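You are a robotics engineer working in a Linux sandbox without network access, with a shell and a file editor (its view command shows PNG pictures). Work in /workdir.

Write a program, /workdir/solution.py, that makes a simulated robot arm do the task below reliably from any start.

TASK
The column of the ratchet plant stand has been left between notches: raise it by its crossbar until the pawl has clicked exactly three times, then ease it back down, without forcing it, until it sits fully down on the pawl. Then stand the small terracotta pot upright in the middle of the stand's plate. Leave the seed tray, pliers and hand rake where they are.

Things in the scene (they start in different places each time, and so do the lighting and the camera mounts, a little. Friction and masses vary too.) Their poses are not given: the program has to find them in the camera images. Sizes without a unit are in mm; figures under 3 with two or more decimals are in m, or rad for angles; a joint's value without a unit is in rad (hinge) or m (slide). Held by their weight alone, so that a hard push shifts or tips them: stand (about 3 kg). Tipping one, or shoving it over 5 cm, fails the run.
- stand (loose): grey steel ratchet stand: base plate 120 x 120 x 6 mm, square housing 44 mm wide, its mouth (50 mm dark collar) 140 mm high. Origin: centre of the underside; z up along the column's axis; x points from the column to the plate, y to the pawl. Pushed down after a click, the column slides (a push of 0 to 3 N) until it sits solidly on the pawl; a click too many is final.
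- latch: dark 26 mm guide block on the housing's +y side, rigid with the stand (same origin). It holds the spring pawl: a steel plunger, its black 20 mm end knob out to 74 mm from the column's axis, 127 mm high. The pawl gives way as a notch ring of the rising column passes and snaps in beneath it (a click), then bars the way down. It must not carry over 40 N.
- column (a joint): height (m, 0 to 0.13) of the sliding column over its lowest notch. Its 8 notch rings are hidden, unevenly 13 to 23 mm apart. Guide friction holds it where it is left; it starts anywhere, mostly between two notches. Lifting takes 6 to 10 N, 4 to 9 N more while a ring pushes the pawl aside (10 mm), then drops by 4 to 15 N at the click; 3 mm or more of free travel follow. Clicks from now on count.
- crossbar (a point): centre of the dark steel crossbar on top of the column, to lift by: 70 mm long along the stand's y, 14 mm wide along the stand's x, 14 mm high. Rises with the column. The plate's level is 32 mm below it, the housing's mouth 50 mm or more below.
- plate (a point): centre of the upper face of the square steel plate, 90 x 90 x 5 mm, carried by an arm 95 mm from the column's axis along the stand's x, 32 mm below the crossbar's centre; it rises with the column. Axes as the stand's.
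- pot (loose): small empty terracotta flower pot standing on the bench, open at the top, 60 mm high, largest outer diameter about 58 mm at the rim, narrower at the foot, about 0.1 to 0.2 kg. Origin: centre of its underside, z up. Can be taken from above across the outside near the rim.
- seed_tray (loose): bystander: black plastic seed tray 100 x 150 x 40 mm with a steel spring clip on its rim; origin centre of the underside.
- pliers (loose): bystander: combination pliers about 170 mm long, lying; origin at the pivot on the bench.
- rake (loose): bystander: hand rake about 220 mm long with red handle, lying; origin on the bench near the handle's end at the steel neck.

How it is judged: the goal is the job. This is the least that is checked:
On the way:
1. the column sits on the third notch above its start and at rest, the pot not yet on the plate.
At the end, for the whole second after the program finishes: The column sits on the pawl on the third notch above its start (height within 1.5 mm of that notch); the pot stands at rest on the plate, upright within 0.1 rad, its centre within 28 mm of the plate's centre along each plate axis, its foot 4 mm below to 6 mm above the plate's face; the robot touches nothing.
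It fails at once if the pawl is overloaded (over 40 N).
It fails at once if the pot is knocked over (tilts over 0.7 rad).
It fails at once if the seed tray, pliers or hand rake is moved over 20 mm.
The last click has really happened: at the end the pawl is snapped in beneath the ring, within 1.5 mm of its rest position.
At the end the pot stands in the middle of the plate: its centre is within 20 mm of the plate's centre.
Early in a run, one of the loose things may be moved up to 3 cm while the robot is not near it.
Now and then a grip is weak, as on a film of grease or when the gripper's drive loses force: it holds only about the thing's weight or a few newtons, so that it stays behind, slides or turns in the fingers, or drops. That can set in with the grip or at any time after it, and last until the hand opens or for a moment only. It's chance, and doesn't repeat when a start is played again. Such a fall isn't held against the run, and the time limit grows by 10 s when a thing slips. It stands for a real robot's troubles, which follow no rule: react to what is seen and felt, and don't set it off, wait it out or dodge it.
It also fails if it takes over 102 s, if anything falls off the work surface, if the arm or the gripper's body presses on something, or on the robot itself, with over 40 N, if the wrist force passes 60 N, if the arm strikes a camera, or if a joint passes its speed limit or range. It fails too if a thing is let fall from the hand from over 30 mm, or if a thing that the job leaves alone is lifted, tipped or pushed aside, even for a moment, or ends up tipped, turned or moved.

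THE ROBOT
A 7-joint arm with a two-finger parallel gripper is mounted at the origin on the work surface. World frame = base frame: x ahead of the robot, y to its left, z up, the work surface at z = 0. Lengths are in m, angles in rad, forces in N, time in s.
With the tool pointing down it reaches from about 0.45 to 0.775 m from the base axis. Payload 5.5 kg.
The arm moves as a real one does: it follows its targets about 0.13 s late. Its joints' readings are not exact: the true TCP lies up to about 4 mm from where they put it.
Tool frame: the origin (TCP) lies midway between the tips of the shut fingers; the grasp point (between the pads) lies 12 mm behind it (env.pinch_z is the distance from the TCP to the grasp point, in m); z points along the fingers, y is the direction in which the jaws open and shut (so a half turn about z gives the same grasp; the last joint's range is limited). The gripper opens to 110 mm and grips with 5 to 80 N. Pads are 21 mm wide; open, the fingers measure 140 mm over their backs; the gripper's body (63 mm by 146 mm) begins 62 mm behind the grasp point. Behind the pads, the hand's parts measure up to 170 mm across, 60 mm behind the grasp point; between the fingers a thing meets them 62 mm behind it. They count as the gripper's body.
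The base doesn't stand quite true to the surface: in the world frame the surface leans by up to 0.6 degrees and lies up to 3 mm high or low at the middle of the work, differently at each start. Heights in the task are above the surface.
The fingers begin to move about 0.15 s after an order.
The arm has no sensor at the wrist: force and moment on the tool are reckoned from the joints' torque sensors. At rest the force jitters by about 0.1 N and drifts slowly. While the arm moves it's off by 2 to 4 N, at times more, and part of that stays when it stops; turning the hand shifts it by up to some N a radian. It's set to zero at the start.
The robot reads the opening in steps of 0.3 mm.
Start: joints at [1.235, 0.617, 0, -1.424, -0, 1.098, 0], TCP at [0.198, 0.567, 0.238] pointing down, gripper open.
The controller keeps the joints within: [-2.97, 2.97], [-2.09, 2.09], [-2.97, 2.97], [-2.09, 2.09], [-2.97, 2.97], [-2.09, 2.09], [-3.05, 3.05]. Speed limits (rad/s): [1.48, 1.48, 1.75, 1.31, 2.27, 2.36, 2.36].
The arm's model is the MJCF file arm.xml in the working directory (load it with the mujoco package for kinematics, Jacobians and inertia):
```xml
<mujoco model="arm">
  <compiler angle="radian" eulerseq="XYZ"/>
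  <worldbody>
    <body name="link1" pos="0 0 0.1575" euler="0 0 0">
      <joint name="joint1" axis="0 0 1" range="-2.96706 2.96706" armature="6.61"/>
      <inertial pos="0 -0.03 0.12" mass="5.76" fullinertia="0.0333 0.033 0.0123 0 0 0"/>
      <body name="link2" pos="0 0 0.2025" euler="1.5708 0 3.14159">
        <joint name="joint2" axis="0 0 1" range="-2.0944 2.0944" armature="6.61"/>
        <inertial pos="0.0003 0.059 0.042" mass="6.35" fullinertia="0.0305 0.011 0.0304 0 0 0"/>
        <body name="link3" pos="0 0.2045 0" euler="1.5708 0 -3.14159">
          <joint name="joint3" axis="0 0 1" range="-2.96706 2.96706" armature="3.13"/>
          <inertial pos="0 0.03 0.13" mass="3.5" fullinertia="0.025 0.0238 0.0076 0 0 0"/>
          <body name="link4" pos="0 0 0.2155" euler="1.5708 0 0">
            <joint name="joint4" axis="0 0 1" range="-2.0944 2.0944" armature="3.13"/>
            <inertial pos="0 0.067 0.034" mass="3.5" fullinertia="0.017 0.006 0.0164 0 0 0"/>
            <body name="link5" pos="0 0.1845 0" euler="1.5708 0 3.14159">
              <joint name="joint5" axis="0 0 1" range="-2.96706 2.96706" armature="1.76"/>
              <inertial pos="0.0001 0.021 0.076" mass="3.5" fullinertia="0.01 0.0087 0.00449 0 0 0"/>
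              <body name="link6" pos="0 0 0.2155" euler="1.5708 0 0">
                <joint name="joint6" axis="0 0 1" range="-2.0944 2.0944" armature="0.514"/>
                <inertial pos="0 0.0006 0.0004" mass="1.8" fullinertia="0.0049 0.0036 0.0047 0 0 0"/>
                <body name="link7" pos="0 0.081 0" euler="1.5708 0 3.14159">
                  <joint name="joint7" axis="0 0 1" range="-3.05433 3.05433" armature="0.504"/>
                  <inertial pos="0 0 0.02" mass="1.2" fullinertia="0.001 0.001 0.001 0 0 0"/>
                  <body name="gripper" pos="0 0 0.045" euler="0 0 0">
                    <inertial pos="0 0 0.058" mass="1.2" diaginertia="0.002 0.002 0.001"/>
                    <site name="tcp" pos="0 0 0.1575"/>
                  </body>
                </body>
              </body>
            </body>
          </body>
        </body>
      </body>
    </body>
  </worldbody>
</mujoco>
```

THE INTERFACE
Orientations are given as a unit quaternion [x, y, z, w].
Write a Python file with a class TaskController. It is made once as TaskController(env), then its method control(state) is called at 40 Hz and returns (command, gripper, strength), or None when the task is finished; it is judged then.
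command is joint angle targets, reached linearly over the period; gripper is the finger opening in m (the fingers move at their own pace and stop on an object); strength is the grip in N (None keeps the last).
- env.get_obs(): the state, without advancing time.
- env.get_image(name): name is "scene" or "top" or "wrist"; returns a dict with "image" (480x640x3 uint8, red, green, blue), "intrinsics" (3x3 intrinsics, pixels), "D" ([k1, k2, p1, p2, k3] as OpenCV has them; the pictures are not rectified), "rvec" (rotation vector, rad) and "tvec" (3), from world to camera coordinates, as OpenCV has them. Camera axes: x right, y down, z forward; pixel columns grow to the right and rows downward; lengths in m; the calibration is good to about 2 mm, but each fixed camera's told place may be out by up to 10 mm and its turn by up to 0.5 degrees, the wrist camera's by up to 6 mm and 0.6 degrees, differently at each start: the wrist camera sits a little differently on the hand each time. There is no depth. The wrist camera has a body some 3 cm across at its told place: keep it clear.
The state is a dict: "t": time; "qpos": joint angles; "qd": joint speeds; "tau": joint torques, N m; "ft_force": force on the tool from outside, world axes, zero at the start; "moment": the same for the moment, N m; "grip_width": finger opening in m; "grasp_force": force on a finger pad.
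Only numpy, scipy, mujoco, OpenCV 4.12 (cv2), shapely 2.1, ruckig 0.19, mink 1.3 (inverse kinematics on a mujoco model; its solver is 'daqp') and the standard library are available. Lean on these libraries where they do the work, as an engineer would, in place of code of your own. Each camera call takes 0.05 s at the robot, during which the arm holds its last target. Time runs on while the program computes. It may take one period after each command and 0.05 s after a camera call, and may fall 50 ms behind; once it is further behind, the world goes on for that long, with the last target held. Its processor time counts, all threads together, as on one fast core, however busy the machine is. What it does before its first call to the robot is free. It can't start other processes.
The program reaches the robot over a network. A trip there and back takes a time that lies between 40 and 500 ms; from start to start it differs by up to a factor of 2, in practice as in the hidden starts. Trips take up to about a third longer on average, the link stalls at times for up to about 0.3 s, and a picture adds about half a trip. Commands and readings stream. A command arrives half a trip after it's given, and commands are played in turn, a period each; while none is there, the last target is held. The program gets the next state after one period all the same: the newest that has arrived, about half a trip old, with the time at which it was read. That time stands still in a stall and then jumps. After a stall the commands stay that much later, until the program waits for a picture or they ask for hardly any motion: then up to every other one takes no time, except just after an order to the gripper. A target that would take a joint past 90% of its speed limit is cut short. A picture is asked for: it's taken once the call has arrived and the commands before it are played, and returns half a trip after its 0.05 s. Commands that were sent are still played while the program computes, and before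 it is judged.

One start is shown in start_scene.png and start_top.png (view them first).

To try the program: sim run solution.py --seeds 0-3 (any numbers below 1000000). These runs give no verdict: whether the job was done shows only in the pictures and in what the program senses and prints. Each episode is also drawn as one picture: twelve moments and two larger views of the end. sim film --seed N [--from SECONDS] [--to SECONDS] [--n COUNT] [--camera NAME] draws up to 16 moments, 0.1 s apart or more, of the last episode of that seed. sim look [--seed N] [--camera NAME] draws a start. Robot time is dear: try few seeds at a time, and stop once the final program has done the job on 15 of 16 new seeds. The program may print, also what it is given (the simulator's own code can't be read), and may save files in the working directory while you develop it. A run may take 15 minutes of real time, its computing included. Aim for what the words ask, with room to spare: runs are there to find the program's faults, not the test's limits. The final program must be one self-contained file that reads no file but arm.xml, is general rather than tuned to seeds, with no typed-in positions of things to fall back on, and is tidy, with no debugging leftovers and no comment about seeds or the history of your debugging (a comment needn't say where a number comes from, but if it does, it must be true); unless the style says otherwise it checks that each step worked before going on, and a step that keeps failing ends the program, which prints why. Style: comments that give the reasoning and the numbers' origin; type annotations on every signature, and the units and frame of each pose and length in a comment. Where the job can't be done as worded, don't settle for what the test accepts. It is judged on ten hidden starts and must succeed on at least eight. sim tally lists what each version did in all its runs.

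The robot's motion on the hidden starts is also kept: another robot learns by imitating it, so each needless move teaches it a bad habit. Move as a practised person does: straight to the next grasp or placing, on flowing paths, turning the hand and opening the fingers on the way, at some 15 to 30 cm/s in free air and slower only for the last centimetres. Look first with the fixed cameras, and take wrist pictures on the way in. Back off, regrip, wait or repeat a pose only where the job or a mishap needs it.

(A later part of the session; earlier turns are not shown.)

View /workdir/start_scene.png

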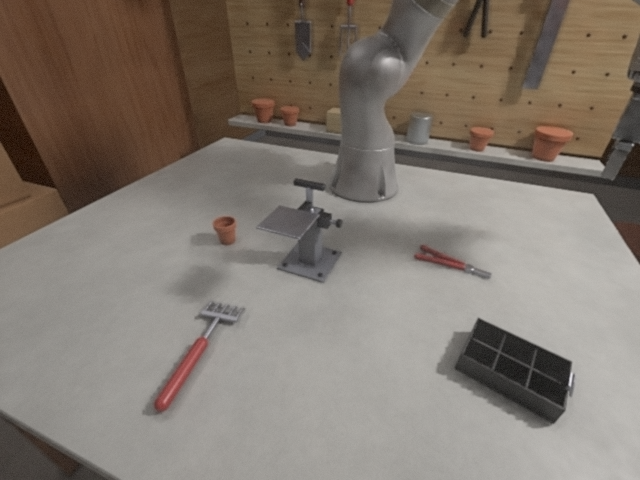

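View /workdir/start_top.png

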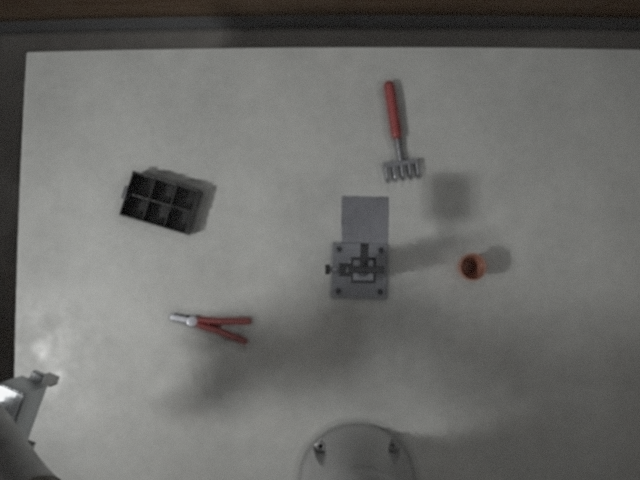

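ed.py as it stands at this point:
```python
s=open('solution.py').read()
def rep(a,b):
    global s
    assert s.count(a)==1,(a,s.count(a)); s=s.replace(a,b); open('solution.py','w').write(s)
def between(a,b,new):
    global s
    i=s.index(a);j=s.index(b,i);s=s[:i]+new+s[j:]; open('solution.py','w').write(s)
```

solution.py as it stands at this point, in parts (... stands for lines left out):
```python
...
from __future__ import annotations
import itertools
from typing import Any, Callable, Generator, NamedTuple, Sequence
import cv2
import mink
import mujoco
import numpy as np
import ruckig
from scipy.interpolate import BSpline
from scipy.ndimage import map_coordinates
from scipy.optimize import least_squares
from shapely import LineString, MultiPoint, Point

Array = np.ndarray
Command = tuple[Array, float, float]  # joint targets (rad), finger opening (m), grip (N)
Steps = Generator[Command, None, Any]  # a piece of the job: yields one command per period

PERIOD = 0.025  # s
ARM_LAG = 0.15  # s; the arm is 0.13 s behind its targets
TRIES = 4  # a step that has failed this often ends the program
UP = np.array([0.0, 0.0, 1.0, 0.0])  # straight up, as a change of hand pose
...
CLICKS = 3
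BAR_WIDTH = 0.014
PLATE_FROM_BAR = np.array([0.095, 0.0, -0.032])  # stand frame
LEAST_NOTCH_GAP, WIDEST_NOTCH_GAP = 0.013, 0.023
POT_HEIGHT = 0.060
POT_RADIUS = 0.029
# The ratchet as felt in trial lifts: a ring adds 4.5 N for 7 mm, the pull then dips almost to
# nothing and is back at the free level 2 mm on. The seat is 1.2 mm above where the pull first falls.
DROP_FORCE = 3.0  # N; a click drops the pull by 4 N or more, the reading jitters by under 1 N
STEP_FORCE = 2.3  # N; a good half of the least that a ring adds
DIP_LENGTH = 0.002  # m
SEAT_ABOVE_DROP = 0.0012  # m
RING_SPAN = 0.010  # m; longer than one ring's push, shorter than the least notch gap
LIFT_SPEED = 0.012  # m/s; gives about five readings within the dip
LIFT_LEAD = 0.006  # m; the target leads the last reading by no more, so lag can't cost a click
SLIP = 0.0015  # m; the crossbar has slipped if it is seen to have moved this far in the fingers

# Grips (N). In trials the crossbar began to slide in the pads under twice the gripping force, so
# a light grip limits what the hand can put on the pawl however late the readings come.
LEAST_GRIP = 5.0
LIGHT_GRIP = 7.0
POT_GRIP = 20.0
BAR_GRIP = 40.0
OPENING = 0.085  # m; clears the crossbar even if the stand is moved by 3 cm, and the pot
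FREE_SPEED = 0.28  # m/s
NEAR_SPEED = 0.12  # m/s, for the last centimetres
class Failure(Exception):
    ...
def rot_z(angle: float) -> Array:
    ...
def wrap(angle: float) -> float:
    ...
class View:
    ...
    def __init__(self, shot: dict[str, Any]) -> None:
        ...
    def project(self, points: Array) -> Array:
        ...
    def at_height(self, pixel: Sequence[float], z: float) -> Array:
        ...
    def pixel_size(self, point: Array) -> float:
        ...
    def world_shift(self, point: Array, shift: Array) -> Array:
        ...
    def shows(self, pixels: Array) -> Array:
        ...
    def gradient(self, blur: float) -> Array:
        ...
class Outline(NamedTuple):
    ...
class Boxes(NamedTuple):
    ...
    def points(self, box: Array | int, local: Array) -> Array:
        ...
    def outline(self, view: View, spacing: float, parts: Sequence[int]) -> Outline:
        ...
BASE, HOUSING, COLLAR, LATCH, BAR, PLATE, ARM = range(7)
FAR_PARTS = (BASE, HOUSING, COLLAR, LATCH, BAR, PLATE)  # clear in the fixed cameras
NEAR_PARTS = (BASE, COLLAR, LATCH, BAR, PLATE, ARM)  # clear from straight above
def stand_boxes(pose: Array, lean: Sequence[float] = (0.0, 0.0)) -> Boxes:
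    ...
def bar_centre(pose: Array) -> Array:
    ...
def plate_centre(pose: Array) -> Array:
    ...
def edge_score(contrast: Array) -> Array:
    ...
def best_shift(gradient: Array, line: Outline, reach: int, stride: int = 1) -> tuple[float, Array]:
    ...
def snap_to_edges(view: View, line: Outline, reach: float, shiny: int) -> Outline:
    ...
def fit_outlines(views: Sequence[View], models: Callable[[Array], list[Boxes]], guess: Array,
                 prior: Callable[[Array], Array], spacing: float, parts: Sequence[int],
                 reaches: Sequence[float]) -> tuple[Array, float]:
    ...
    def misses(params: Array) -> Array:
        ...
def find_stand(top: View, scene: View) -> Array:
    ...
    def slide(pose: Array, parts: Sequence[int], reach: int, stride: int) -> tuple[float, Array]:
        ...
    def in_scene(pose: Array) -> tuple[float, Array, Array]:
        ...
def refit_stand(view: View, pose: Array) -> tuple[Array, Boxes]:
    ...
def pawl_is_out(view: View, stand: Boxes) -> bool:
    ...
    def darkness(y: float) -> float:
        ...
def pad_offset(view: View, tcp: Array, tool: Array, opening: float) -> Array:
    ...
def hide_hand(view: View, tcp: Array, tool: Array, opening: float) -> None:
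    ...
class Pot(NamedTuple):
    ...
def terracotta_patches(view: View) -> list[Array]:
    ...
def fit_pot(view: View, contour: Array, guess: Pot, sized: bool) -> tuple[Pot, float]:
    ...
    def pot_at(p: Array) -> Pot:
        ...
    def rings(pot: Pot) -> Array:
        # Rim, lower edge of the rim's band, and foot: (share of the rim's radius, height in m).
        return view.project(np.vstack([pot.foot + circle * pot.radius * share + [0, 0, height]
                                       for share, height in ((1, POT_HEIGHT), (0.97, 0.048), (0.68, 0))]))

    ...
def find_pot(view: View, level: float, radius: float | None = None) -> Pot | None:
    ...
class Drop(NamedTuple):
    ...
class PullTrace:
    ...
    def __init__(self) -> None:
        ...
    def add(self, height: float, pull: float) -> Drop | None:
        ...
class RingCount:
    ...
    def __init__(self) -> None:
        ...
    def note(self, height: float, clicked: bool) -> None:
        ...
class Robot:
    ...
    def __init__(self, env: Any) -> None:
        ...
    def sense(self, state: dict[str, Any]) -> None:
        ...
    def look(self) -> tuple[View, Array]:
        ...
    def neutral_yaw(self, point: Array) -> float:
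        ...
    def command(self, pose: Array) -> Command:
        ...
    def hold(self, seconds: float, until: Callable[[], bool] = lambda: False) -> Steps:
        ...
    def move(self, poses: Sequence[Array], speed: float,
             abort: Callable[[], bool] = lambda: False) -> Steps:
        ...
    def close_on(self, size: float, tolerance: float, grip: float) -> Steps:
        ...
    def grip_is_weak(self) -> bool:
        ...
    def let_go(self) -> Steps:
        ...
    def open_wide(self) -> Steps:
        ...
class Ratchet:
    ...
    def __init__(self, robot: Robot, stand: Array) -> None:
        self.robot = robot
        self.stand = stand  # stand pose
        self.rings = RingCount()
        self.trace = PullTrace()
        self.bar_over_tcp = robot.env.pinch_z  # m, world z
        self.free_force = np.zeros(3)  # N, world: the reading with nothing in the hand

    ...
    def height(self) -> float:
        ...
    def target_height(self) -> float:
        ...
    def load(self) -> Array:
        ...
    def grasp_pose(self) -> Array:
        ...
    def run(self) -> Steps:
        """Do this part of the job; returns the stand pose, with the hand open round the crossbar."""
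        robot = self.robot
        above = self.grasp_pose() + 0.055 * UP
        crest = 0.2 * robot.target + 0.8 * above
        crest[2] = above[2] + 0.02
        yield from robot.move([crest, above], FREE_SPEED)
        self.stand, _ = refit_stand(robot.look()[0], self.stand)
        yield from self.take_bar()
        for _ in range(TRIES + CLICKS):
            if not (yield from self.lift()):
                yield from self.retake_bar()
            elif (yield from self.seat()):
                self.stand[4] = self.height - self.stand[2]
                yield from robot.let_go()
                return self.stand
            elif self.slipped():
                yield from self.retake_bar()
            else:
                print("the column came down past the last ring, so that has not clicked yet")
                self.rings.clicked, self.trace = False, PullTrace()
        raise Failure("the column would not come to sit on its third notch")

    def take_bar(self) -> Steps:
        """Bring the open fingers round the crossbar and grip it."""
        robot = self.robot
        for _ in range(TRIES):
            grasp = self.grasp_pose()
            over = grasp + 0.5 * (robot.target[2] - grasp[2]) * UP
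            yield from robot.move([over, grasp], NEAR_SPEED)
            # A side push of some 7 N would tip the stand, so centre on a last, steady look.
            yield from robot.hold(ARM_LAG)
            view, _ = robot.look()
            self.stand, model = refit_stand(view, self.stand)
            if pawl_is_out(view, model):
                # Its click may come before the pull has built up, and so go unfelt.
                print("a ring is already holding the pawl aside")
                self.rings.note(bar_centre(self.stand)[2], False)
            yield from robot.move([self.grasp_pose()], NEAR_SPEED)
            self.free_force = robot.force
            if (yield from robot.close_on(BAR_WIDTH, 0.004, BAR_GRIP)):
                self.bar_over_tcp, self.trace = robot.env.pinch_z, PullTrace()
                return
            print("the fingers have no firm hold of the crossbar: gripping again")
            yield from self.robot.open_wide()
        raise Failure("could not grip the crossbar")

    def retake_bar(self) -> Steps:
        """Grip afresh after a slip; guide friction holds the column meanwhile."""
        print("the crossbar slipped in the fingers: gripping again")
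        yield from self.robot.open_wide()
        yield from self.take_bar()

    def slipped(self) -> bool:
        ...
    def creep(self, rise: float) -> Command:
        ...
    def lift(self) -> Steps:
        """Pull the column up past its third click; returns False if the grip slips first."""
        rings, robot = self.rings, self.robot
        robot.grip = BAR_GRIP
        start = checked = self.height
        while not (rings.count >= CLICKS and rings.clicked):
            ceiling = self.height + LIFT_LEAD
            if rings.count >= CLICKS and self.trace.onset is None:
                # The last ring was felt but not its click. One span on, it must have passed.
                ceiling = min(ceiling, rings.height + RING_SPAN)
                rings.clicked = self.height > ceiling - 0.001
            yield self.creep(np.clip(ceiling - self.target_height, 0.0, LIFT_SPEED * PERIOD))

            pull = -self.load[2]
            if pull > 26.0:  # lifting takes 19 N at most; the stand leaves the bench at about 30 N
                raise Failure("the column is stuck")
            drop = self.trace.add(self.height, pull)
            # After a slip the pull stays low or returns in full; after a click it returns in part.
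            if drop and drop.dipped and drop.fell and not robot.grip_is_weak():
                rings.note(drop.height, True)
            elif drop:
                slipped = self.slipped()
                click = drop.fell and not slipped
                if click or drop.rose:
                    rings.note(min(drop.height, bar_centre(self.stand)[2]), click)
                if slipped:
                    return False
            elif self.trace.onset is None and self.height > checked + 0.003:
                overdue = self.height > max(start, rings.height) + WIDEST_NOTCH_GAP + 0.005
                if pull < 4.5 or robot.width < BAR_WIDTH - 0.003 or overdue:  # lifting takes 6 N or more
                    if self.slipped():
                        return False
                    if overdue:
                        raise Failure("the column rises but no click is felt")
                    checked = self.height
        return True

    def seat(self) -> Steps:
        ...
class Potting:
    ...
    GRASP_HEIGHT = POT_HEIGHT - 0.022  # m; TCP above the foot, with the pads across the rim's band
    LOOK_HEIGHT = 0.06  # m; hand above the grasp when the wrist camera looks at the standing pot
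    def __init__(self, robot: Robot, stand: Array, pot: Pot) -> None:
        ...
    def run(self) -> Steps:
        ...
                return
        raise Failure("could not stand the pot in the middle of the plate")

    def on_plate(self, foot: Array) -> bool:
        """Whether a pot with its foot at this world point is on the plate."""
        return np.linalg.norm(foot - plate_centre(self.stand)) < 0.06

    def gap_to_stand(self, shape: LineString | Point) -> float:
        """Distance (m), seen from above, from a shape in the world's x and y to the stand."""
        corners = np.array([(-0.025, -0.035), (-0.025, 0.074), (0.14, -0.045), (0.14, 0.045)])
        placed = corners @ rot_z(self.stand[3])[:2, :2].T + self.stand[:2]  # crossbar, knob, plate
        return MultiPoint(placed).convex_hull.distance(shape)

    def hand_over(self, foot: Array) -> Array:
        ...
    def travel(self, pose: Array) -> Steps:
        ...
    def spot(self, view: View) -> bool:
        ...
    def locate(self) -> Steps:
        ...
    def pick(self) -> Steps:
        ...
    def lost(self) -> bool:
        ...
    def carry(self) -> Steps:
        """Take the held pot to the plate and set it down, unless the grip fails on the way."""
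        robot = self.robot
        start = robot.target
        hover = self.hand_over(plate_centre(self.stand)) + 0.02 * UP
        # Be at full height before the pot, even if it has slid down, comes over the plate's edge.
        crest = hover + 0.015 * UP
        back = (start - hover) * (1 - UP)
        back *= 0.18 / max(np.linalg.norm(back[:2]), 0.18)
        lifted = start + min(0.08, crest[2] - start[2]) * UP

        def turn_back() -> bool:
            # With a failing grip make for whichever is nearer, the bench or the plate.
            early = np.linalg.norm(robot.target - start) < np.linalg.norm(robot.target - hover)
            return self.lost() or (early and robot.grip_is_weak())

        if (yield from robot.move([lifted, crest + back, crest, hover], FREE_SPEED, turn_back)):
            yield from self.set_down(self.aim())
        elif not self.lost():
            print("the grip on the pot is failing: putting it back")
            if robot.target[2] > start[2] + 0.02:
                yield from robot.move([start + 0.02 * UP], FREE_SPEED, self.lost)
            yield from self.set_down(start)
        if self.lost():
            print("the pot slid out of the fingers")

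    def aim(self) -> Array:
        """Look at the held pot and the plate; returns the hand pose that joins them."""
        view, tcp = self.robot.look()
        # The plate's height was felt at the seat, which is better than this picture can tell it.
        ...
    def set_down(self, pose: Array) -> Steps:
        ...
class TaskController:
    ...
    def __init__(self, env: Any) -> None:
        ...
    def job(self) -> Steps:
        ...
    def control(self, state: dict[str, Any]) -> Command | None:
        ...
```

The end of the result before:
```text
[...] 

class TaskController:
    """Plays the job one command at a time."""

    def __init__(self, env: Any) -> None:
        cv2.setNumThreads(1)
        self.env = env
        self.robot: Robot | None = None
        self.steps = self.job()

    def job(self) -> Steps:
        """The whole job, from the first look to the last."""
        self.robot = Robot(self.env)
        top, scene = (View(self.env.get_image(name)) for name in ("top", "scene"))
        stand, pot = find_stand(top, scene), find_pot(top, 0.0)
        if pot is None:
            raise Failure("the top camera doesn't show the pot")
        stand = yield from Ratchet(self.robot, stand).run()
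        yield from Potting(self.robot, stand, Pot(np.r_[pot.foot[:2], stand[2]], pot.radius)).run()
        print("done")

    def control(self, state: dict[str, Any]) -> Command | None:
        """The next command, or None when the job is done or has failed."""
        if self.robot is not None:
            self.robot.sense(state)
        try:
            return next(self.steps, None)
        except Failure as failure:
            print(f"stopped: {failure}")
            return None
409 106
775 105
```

```bash
cd /workdir; python - <<'E'
from ed import *
rep('''            print("the pot slid out of the fingers")
''','''            print("the pot slid out of the fingers")
            # The shut fingers may be inside its rim: draw them out before they open.
            over_plate = np.linalg.norm(robot.target[:2] - hover[:2]) < 0.1
            clear = (hover if over_plate else start)[2] + 0.04  # m, world
            yield from robot.move([robot.target + max(0.0, clear - robot.target[2]) * UP], NEAR_SPEED)
''')
rep("LineString, MultiPoint, Point","LineString, MultiPoint")
rep("shape: LineString | Point","line: LineString")
rep("from a shape in the world's","from a line in the world's")
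rep("distance(shape)","distance(line)")
rep('''                if pull < 4.5 or robot.width < BAR_WIDTH - 0.003 or overdue:  # lifting takes 6 N or more
''','''                slack = pull < 4.5  # lifting takes 6 N or more
                if slack or overdue or robot.width < BAR_WIDTH - 0.003:
''')
rep('''        return view.project(np.vstack([pot.foot + circle * pot.radius * share + [0, 0, height]
                                       for share, height in ((1, POT_HEIGHT), (0.97, 0.048), (0.68, 0))]))
''','''        profile = (1.0, POT_HEIGHT), (0.97, 0.048), (0.68, 0.0)
        return view.project(np.vstack([pot.foot + circle * pot.radius * share + [0, 0, height]
                                       for share, height in profile]))
''')
rep('''PullTrace()
                return
''','''PullTrace()
                print(f"holding the crossbar at {1000 * self.height:.1f} mm")
                return
''')
rep('''gripping again")
            yield from self.robot.open_wide()''','''gripping again")
            yield from robot.open_wide()''')
rep("Grip afresh after a slip; guide friction holds the column meanwhile.","Grip afresh after a slip, wherever the column has come to rest.")
rep("gives about five readings within the dip","gives about six readings within the dip")
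E
sim run solution.py --seeds 100-107 | tee v1.txt
```

```text
seed 100: ran (21.87 s, 0.37 s of it while the program computed)
  peaks (forces smoothed over 0.04 s; joint_speed as a share of its limit): {'wrist_N': 14.15, 'joint_speed': 0.4}
  printed:
    holding the crossbar at 258.6 mm
    click 1 with the crossbar at 263.9 mm
    click 2 with the crossbar at 277.9 mm
    click 3 with the crossbar at 291.0 mm
    the column sits on the pawl, crossbar at 292.3 mm
    the pot stands 0 mm from the middle of the plate
    done
seed 101: ran (23.82 s, 0.38 s of it while the program computed)
  peaks (forces smoothed over 0.04 s; joint_speed as a share of its limit): {'wrist_N': 13.44, 'joint_speed': 0.4}
  printed:
    holding the crossbar at 208.6 mm
    click 1 with the crossbar at 225.7 mm
    click 2 with the crossbar at 248.9 mm
    click 3 with the crossbar at 261.9 mm
    the column sits on the pawl, crossbar at 263.1 mm
    the pot stands 1 mm from the middle of the plate
    done
seed 102: ran (22.27 s, 0.36 s of it while the program computed)
  peaks (forces smoothed over 0.04 s; joint_speed as a share of its limit): {'wrist_N': 13.97, 'joint_speed': 0.43}
  printed:
    holding the crossbar at 237.5 mm
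    click 1 with the crossbar at 249.1 mm
    click 2 with the crossbar at 262.3 mm
    click 3 with the crossbar at 276.1 mm
    the column sits on the pawl, crossbar at 277.7 mm
    the pot stands 1 mm from the middle of the plate
    done
seed 103: ran (22.7 s, 0.32 s of it while the program computed)
  peaks (forces smoothed over 0.04 s; joint_speed as a share of its limit): {'wrist_N': 13.9, 'joint_speed': 0.43}
  printed:
    holding the crossbar at 250.0 mm
    click 1 with the crossbar at 261.6 mm
    click 2 with the crossbar at 275.9 mm
    click 3 with the crossbar at 288.6 mm
    the column sits on the pawl, crossbar at 290.2 mm
    the pot stands 1 mm from the middle of the plate
    done
seed 104: ran (23.39 s, 0.24 s of it while the program computed)
  peaks (forces smoothed over 0.04 s; joint_speed as a share of its limit): {'wrist_N': 14.58, 'joint_speed': 0.4}
  printed:
    holding the crossbar at 216.4 mm
    click 1 with the crossbar at 227.7 mm
    click 2 with the crossbar at 250.7 mm
    click 3 with the crossbar at 263.6 mm
    the column sits on the pawl, crossbar at 265.0 mm
    the pot stands 0 mm from the middle of the plate
    done
seed 105: ran (27.91 s, 0.48 s of it while the program computed)
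  peaks (forces smoothed over 0.04 s; joint_speed as a share of its limit): {'wrist_N': 14.13, 'joint_speed': 0.38}
  printed:
    holding the crossbar at 220.6 mm
    click 1 with the crossbar at 230.4 mm
    click 2 with the crossbar at 253.6 mm
    click 3 with the crossbar at 266.4 mm
    the column sits on the pawl, crossbar at 267.9 mm
    the grip on the pot is failing: putting it back
    the pot stands 491 mm from the middle of the plate
    the pot stands 1 mm from the middle of the plate
    done
seed 106: ran (25.57 s, 0.34 s of it while the program computed)
  peaks (forces smoothed over 0.04 s; joint_speed as a share of its limit): {'wrist_N': 13.53, 'joint_speed': 0.42}
  printed:
    holding the crossbar at 258.2 mm
    click 1 with the crossbar at 264.5 mm
    click 2 with the crossbar at 278.6 mm
    click 3 with the crossbar at 291.5 mm
    the column sits on the pawl, crossbar at 293.1 mm
    the fingers have no firm hold of the pot
    the pot stands 1 mm from the middle of the plate
    done
seed 107: ran (23.28 s, 0.47 s of it while the program computed)
  peaks (forces smoothed over 0.04 s; joint_speed as a share of its limit): {'wrist_N': 14.15, 'joint_speed': 0.41}
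  printed:
    holding the crossbar at 220.0 mm
    click 1 with the crossbar at 225.1 mm
    click 2 with the crossbar at 248.5 mm
    click 3 with the crossbar at 261.1 mm
    the column sits on the pawl, crossbar at 262.6 mm
    the pot stands 0 mm from the middle of the plate
    done
seed 100 drawn, picture: /workdir/pics/film_39_100.png
seed 101 drawn, picture: /workdir/pics/film_39_101.png
seed 102 drawn, picture: /workdir/pics/film_39_102.png
seed 103 drawn, picture: /workdir/pics/film_39_103.png
seed 104 drawn, picture: /workdir/pics/film_39_104.png
seed 105 drawn, picture: /workdir/pics/film_39_105.png
seed 106 drawn, picture: /workdir/pics/film_39_106.png
seed 107 drawn, picture: /workdir/pics/film_39_107.png
8 run
```

View /workdir/pics/film_39_105.png

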